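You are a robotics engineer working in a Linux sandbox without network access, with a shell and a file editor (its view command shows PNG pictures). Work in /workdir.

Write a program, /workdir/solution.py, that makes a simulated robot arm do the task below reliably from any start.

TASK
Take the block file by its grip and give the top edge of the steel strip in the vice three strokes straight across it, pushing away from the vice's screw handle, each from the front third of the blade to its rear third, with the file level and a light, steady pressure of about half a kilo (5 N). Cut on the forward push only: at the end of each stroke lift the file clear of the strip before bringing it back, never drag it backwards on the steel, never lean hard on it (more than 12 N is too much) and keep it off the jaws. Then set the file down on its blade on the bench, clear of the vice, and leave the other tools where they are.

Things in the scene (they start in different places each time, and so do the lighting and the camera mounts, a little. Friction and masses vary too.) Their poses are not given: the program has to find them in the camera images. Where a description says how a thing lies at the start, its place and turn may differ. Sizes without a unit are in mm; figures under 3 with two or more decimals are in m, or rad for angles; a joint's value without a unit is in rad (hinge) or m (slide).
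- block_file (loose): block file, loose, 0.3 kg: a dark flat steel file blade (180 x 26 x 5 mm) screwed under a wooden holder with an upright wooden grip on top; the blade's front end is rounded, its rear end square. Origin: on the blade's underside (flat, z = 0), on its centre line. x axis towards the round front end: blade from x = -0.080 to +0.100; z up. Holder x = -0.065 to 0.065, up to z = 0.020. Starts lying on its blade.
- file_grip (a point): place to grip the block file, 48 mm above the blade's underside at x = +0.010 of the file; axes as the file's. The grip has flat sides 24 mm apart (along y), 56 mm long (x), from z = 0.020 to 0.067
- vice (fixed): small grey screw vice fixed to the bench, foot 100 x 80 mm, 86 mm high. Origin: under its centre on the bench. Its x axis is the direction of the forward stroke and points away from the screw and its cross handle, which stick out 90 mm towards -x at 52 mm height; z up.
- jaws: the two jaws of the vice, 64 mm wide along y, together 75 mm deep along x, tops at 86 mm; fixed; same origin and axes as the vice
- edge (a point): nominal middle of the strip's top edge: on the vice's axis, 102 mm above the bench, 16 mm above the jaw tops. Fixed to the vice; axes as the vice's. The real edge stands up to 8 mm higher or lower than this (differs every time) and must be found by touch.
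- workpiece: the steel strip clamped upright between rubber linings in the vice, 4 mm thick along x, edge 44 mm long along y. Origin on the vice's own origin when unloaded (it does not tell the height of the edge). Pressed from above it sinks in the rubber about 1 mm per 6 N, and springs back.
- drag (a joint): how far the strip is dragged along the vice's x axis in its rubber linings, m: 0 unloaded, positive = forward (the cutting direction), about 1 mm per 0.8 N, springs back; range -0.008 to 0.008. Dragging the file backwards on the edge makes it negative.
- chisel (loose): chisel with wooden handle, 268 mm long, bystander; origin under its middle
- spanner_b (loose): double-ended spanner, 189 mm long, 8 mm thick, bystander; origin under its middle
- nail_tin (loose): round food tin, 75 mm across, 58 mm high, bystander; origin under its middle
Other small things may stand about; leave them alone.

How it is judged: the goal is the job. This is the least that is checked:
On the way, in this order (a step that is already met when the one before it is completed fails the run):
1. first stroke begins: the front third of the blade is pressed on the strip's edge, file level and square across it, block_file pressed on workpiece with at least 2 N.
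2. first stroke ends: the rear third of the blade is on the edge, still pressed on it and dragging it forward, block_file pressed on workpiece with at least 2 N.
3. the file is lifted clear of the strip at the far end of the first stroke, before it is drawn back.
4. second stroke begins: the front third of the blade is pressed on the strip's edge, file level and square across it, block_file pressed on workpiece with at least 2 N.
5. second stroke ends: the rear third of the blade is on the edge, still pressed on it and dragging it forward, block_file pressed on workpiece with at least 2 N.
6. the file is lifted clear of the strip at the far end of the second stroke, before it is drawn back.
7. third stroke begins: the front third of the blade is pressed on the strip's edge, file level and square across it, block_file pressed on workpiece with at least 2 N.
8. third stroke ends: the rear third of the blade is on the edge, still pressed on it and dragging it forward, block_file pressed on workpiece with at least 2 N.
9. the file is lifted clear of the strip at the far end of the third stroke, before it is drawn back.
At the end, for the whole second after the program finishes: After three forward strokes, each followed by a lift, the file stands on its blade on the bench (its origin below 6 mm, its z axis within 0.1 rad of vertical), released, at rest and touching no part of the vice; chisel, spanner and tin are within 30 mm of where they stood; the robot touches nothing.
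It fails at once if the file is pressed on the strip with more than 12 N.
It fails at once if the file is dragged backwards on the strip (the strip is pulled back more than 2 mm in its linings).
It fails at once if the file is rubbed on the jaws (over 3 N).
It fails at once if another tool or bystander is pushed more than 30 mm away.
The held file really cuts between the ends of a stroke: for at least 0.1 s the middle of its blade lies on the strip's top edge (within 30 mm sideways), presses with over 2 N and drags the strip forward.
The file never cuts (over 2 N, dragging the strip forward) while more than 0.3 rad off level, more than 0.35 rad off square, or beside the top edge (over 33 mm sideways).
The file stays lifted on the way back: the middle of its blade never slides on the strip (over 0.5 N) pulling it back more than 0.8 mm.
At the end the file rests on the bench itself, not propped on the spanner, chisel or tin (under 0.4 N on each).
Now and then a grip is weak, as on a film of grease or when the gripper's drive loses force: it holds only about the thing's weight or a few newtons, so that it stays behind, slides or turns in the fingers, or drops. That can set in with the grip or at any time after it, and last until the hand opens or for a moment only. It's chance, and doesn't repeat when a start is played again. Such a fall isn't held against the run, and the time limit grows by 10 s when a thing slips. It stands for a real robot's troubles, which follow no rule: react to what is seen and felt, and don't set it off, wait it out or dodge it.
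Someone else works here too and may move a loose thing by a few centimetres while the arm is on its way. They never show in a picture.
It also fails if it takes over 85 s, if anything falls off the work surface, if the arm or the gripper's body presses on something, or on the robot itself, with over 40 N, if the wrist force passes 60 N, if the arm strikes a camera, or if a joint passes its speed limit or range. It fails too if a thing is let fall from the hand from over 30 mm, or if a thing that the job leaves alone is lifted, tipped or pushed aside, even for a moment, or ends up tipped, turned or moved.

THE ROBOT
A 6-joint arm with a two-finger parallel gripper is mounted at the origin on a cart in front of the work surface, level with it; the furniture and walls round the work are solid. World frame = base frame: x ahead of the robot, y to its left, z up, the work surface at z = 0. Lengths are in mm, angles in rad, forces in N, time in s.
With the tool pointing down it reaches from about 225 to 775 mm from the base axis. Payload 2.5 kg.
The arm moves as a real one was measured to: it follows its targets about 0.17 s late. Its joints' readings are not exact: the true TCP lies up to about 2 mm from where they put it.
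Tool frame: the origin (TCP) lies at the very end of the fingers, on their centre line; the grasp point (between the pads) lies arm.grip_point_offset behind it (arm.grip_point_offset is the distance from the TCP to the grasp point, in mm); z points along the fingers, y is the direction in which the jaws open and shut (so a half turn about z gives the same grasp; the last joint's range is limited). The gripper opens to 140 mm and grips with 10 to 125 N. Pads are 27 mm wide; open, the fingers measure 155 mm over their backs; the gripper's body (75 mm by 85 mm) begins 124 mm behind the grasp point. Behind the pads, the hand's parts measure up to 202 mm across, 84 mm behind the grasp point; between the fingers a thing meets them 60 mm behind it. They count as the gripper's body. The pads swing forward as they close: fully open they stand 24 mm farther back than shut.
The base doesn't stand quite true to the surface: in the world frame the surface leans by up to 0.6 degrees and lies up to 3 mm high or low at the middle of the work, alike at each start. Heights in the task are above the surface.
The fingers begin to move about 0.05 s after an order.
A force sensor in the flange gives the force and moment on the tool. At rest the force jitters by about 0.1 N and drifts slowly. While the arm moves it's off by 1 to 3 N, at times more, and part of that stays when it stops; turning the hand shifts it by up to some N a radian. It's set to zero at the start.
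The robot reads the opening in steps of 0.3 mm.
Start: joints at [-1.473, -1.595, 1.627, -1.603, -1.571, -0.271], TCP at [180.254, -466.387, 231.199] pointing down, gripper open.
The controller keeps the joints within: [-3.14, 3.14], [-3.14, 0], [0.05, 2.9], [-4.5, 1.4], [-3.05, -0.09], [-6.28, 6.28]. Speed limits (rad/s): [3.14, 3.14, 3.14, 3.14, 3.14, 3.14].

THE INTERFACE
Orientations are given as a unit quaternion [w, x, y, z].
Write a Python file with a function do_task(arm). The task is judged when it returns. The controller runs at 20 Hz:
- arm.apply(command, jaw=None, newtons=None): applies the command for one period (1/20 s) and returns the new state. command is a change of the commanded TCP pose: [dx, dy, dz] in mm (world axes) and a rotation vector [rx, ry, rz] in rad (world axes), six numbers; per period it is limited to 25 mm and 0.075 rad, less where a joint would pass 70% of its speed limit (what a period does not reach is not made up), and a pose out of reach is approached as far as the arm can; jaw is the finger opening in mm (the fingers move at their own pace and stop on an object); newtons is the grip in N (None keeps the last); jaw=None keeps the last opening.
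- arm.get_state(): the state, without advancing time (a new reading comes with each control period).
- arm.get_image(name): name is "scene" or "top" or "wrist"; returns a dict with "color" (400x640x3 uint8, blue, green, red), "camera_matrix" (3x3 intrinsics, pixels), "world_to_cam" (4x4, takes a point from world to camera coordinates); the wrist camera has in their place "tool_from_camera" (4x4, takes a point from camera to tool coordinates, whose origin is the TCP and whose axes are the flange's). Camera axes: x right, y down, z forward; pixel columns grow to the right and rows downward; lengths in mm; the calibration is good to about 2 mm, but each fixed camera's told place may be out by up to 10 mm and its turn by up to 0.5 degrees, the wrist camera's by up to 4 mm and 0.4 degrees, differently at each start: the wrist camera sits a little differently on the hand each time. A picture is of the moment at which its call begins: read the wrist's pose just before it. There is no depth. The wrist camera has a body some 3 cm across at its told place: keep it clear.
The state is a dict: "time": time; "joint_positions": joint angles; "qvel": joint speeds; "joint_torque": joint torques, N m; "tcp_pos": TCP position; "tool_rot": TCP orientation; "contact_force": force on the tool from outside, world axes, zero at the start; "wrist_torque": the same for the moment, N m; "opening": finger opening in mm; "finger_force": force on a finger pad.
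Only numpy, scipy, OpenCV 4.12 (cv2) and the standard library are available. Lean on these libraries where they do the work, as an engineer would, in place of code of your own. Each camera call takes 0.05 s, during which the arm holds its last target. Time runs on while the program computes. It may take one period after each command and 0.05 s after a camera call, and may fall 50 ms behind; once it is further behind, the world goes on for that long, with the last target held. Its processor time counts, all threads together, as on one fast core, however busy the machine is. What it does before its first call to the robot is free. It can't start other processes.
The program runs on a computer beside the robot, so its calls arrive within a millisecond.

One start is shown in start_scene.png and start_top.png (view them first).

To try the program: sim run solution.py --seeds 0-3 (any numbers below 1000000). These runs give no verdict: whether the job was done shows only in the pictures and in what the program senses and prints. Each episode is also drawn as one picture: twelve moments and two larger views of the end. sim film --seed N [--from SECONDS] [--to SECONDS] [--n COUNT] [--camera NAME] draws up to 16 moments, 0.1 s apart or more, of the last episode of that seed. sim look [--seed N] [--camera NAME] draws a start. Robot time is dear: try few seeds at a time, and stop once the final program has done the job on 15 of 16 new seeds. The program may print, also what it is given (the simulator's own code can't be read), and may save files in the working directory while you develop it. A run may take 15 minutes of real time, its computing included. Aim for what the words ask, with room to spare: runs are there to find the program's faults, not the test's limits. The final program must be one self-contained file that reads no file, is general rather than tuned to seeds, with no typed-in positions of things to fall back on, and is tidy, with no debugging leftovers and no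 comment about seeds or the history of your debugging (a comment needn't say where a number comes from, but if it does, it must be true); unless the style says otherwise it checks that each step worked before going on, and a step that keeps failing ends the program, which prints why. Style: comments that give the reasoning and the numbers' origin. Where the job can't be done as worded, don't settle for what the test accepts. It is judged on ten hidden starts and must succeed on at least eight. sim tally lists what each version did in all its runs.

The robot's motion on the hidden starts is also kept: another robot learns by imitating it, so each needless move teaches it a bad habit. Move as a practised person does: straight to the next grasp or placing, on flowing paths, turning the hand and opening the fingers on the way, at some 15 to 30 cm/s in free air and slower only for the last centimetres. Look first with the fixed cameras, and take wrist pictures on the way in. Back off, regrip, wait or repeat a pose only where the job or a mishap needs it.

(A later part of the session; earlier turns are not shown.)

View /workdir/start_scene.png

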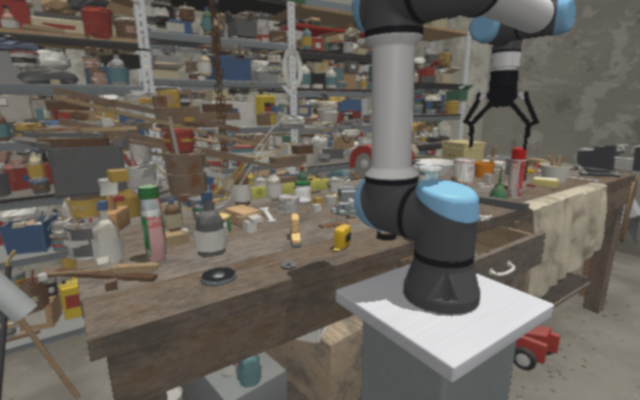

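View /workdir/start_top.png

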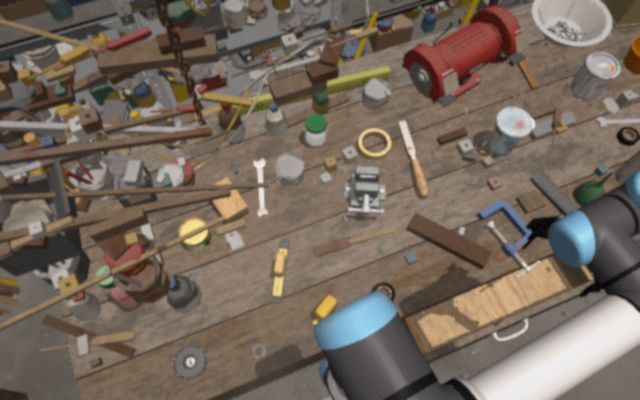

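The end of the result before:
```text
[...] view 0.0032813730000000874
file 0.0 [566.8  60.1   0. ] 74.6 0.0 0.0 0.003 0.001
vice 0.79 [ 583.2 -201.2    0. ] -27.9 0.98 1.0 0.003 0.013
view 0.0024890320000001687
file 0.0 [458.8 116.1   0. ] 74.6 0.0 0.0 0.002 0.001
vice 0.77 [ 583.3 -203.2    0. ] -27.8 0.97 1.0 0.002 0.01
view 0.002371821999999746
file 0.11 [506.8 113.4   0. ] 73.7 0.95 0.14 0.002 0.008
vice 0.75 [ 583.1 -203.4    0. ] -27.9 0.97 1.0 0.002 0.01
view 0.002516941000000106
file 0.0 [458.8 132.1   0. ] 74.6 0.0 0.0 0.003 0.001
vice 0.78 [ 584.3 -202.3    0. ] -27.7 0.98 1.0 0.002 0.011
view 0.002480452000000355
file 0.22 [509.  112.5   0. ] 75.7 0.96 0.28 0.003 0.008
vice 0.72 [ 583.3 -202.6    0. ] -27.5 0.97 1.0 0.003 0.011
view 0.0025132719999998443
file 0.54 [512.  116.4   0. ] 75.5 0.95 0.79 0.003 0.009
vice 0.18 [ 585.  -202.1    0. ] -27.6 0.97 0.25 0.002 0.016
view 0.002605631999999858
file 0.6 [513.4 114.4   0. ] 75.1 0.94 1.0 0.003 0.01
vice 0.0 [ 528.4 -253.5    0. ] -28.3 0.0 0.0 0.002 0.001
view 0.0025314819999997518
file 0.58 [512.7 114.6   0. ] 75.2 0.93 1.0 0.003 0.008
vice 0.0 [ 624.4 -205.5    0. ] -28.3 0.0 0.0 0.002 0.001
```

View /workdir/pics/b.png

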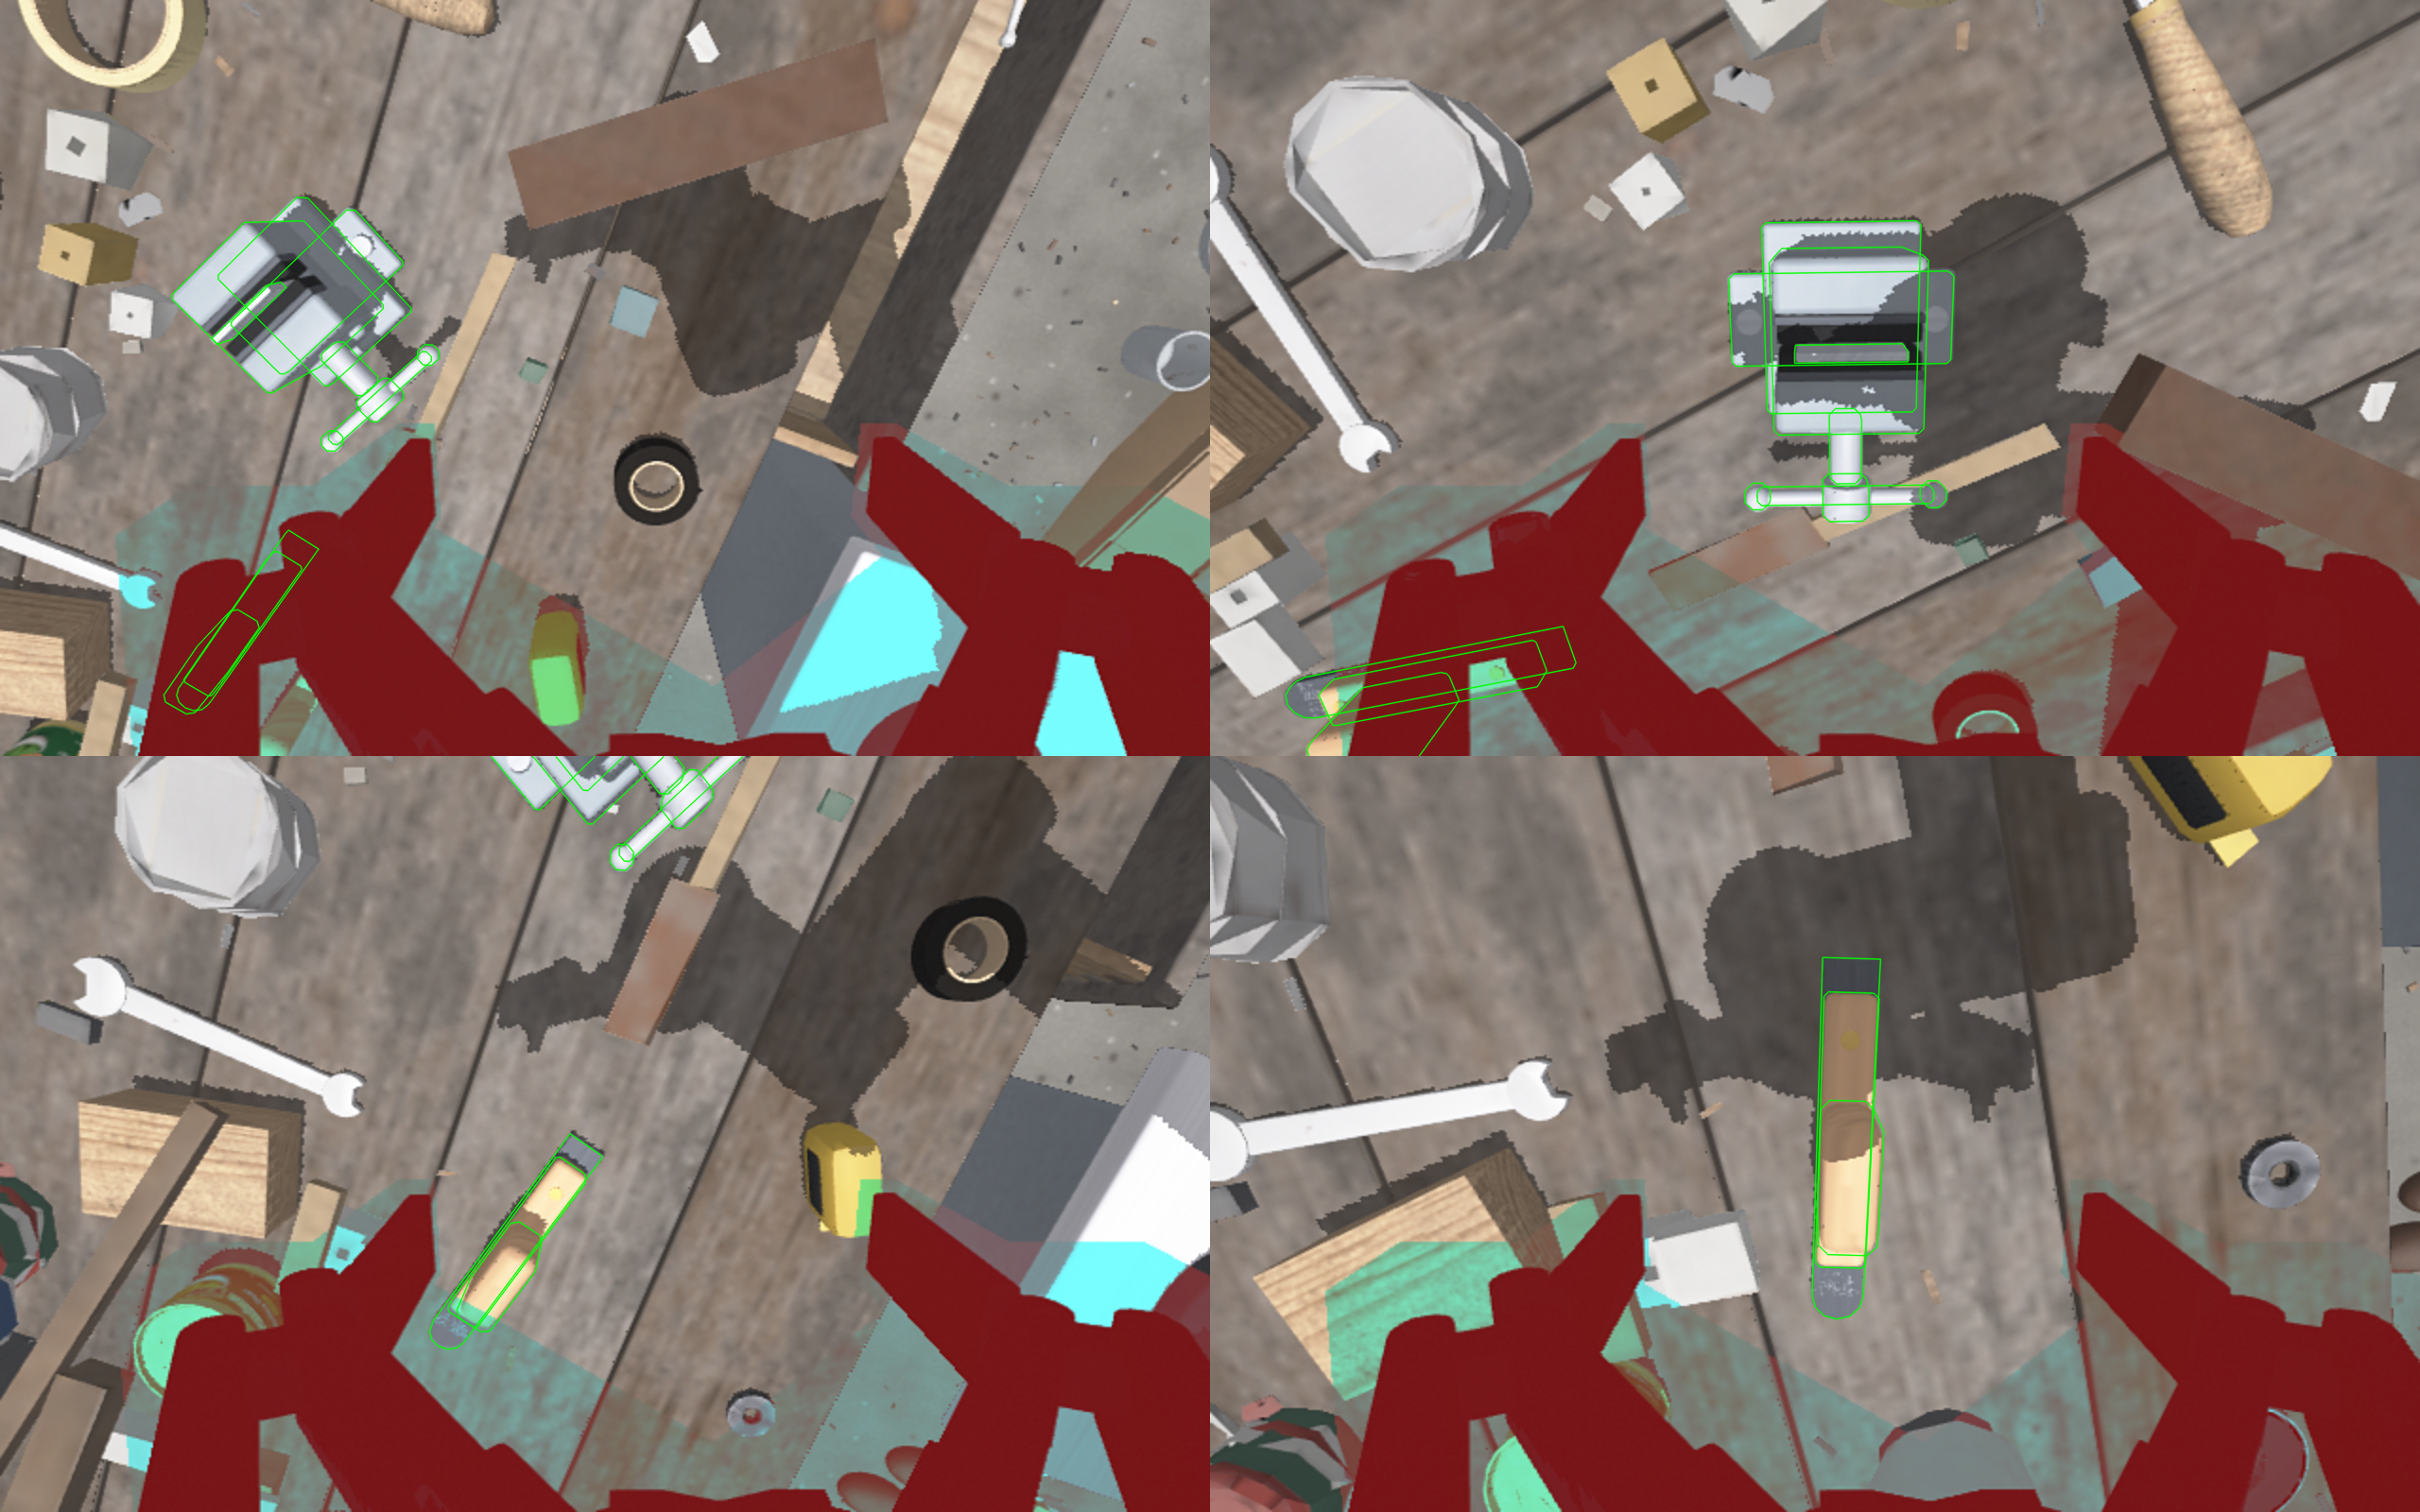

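```bash
cd /workdir; cp dev/vis.py dev/v1.py; cat >> dev/v1.py <<'E'

from scipy.interpolate import CubicHermiteSpline, PchipInterpolator
DT=0.05
def wrap(a,period=2*np.pi): return (a+period/2)%period-period/2
def hand_frame(q): return frame(q[:3],q[3],q[4],np.pi)
class Hand:
    def __init__(s,arm):
        s.arm=arm;s.state=arm.get_state();s.target=np.r_[s.state['tcp_pos'],yaw_of(tool_frame(s.state)),0.];s.jaw=None;s.newtons=None
    @property
    def time(s): return s.state['time']
    def step(s,goal=None):
        d=np.zeros(5) if goal is None else goal-s.target
        d=d/max(1,np.linalg.norm(d[:3])/24,np.linalg.norm(d[3:])/0.07,(np.linalg.norm(d[:2])/np.linalg.norm(s.target[:2])+abs(d[3]))/0.1)
        turn=Rotation.from_matrix(hand_frame(s.target+d)[:3,:3]@hand_frame(s.target)[:3,:3].T).as_rotvec()
        s.state=s.arm.apply(np.r_[d[:3],turn],s.jaw,s.newtons);s.target=s.target+d
    def look(s):
        st=s.arm.get_state();im=s.arm.get_image('wrist');s.state=s.arm.get_state();return wrist_view(im,st)
    def plan(s,knots,speeds):
        pts=np.array([s.target]+list(knots));d=np.diff(pts,axis=0)
        dur=np.maximum(np.maximum(np.linalg.norm(d[:,:3],axis=1)/speeds,np.linalg.norm(d[:,3:],axis=1)/0.8),0.25)
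        return spline(s.time+np.r_[0,np.cumsum(dur)],pts)
    def move(s,knots,speeds,watch=None):
        path=s.plan(knots,speeds)
        while s.time<path.x[-1]:
            s.step(path(min(s.time+DT,path.x[-1])))
            if watch: path=watch(path) or path
        s.step(path(path.x[-1]))
def spline(t,pts,v0=0):
    v=PchipInterpolator(t,pts)(t,1);v[0]=v0;v[-1]=0
    return CubicHermiteSpline(t,pts,v)
def find(v,m):
    cand=search(v,m,frame((500,0,0)),(240,420),np.radians(np.arange(0,360,10)))
    return max((fit([v],m,fit([v],m,T,4)[0],2) for g,T in cand[:6]),key=lambda x:x[1])
def do_task(arm):
    np.set_printoptions(precision=1,suppress=True)
    h=Hand(arm);v=fixed_view(arm.get_image('top'));F=find(v,FILE)[0];V=find(v,VICE)[0];h.step()
    def grasp(F,z): return np.r_[(F@[10,0,0,1])[:2],z,h.target[3]+wrap(yaw_of(F)-h.target[3],np.pi),0]
    h.jaw=70;n=0
    def watch(path):
        nonlocal F,V,n
        n+=1
        if n%5 or path.x[-1]-h.time<.4: return
        v=h.look()
        T,a,b=fit([v],VICE,fit([v],VICE,V,4)[0],1.5)
        if a>.9 and b>.85: V=T;print('V',round(h.time,2),T[:3,3],round(yaw_of(T),3),round(a,2),round(b,2))
        g,T=search(v,FILE,F,(60,60),[0])[0];T,a,b=fit([v],FILE,fit([v],FILE,T,4)[0],1.5)
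        if a>.85 and b>.6:
            F=T;print('F',round(h.time,2),T[:3,3],round(yaw_of(T),3),round(a,2),round(b,2))
            t=path.x[path.x>h.time+.15]
            return spline(np.r_[h.time,t],np.array([path(h.time)]+[grasp(F,100),grasp(F,29)][-len(t):]),path(h.time,1))
    h.move([grasp(F,100),grasp(F,29)],[200,80],watch)
    h.step();h.step();h.jaw=0;h.newtons=80
    for i in range(20): h.step()
    h.look();home=h.target.copy()
    yaw=home[3]+wrap(yaw_of(V)-yaw_of(F))
    def at(x,z): return np.r_[(V@[x,0,0,1])[:2],z,yaw,0]
    up=np.array([0,0,1,0,0.]);n=0
    def watch2(path):
        nonlocal n
        n+=1
        if n%8==0: h.look()
    h.move([home+95*up,.7*home+.3*at(-60,29)+130*up,at(-60,29+120)],[130,130,180],watch2)
    for i in range(6): h.step()
    h.look()
    for k,speed in enumerate((40,70,100)):
        fs=[]
        for i in range(6): h.step();fs.append(h.state['contact_force'][2])
        zero=np.mean(fs)
        while h.state['contact_force'][2]-zero<1.5 and h.target[2]>29+88: h.step(h.target-.25*up)
        edge=h.state['tcp_pos'][2]+(h.state['contact_force'][2]-zero)/5
        t0=h.time+.8;T=125/speed*1.2
        while h.time<t0+T+.4:
            f=h.state['contact_force'][2]-zero
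            edge+=.2*(h.state['tcp_pos'][2]+f/5-edge)
            u=np.clip((h.time-t0)/T,0,1)
            h.step(at(-60+125*(3*u*u-2*u**3),edge-1))
        h.move([at(66,edge+15),at(-60,edge+16),at(-60,edge+4)],[50,150,40])
        h.look()
    h.move([h.target+20*up,home+110*up,home+6*up],[60,180,110])
    for i in range(16): h.step(h.target-.4*up)
    for i in range(4): h.step()
    h.jaw=70
    for i in range(10): h.step()
    h.move([h.target+80*up],[120])
E
cat > dev/harness.py <<'E'

_task = do_task
class _Spy:
    def __init__(s, arm): s.arm=arm; s.log=[]; s.pics=[]; s.grip_point_offset=arm.grip_point_offset; s.cmd=arm.get_state()['tcp_pos'].copy()
    def get_state(s): return s.arm.get_state()
    def apply(s, c, jaw=None, newtons=None):
        jaw,newtons=_fault(s,jaw,newtons)
        st=s.arm.apply(c,jaw,newtons); s.cmd=s.cmd+c[:3]; s.log.append((st,s.cmd,jaw)); return st
    def get_image(s, n):
        st=s.arm.get_state(); im=s.arm.get_image(n); s.pics.append((n,st,im)); return im
def _fault(s,jaw,newtons): return jaw,newtons
def do_task(arm):
    import pickle,os,time
    spy=_Spy(arm)
    try: _task(spy)
    finally:
        name='/workdir/data/r%d.pkl'%(time.time_ns()%10**12)
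        pickle.dump((spy.log,spy.pics),open(name,'wb')); print('LOG',name)
E
cat > dev/run.sh <<'E'
#!/bin/bash
# usage: run.sh program seeds [extra file]
cd /workdir; cat $1 dev/harness.py $3 > dev/trial.py
sim run dev/trial.py --seeds $2 > dev/out.txt
awk '/^seed [0-9]+:/{s=$2; sub(":","",s)} /LOG/{print "mv",$2,"/workdir/data/run" s ".pkl"}' dev/out.txt | sh
grep -v LOG dev/out.txt
E
chmod +x dev/run.sh
cat > dev/plot.py <<'E'
import sys,pickle,numpy as np,cv2
def plot(seed,t0=0,t1=999,W=1800,H=170):
    log,pics=pickle.load(open(f'/workdir/data/run{seed}.pkl','rb'))
    log=[l for l in log if t0<=l[0]['time']<=t1]
    g=lambda k:np.array([l[0][k] for l in log]);t=g('time');P=g('tcp_pos');C=np.array([l[1] for l in log]);F=g('contact_force');M=g('wrist_torque')
    sp=np.r_[0,np.linalg.norm(np.diff(P,axis=0),axis=1)/np.diff(t)]
    rows=[('z',[P[:,2],C[:,2]]),('speed',[sp]),('Fz',[F[:,2]]),('Fxy',[F[:,0]-F[0,0],F[:,1]-F[0,1]]),('Mxy',[M[:,0]-M[0,0],M[:,1]-M[0,1]]),('open/finger',[g('opening'),g('finger_force')])]
    out=[]
    for n,ys in rows:
        im=np.full((H,W,3),255,np.uint8);lo=min(y.min() for y in ys);hi=max(y.max() for y in ys)+1e-6
        X=lambda t_:(50+(t_-t[0])/(t[-1]-t[0])*(W-60));Y=lambda y:H-12-(y-lo)/(hi-lo)*(H-24)
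        for k in range(int(t[0])+1,int(t[-1])+1): cv2.line(im,(int(X(k)),0),(int(X(k)),H),(230,230,230));cv2.putText(im,str(k),(int(X(k)),H-2),0,.35,(0,0,0))
        for y in np.linspace(lo,hi,6): cv2.line(im,(50,int(Y(y))),(W,int(Y(y))),(230,230,230));cv2.putText(im,'%.2f'%y,(0,int(Y(y))+4),0,.35,(0,0,0))
        for y,c in zip(ys,((200,0,0),(0,0,220))): cv2.polylines(im,[np.c_[X(t),Y(y)].astype(np.int32)],False,c,1,cv2.LINE_AA)
        cv2.putText(im,f'{seed} {n}',(60,14),0,.5,(0,100,0));out.append(im)
    return np.vstack(out)
if __name__=='__main__':
    a=[float(x) for x in sys.argv[2:]]
    cv2.imwrite('/workdir/pics/a.png',np.vstack([plot(s,*a) for s in sys.argv[1].split(',')]))
E
dev/run.sh dev/v1.py 0; dev/run.sh dev/v1.py 9; python3 dev/plot.py 0,9
```

View /workdir/pics/a.png

```text
seed 0: ran (39.61 s, 0.21 s of it while the program computed)
  peaks (forces smoothed over 0.04 s; joint_speed as a share of its limit): {'wrist_N': 36.73, 'joint_speed': 0.36}
  printed:
    V 1.81 [ 583.9 -199.8    0. ] -0.482 0.98 0.99
    V 2.11 [ 584.1 -200.2    0. ] -0.479 0.98 1.0
    V 2.41 [ 584.2 -201.1    0. ] -0.48 0.98 1.0
    V 2.71 [ 584.5 -201.5    0. ] -0.482 0.98 1.0
    F 3.31 [513.4 116.2   0. ] 1.307 0.96 0.73
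    F 3.61 [512.9 114.6   0. ] 1.31 0.92 0.99
    F 3.91 [513.2 114.6   0. ] 1.325 0.92 1.0
    F 4.21 [512.9 114.7   0. ] 1.313 0.93 1.0
seed 0 drawn, picture: /workdir/pics/film_14_0.png
1 run
seed 9: stopped at 36.75 s: the force at the wrist passed 60 N (36.75 s, 0.2 s of it while the program computed)
  peaks (forces smoothed over 0.04 s; joint_speed as a share of its limit): {'wrist_N': 61.2, 'joint_speed': 0.26}; upsets: ['block_file was moved 22 mm at 3.1 s']
  printed:
    V 1.8 [ 597.3 -326.7    0. ] -0.034 0.99 0.94
    F 2.1 [537.3 116.1   0. ] 2.003 0.95 0.71
    F 3.6 [522.2 103.3   0. ] 1.992 0.93 1.0
    F 3.9 [521.8 102.6   0. ] 1.992 0.91 1.0
    F 4.2 [522.2 102.7   0. ] 1.997 0.91 1.0
seed 9 drawn, picture: /workdir/pics/film_15_9.png
1 run
```

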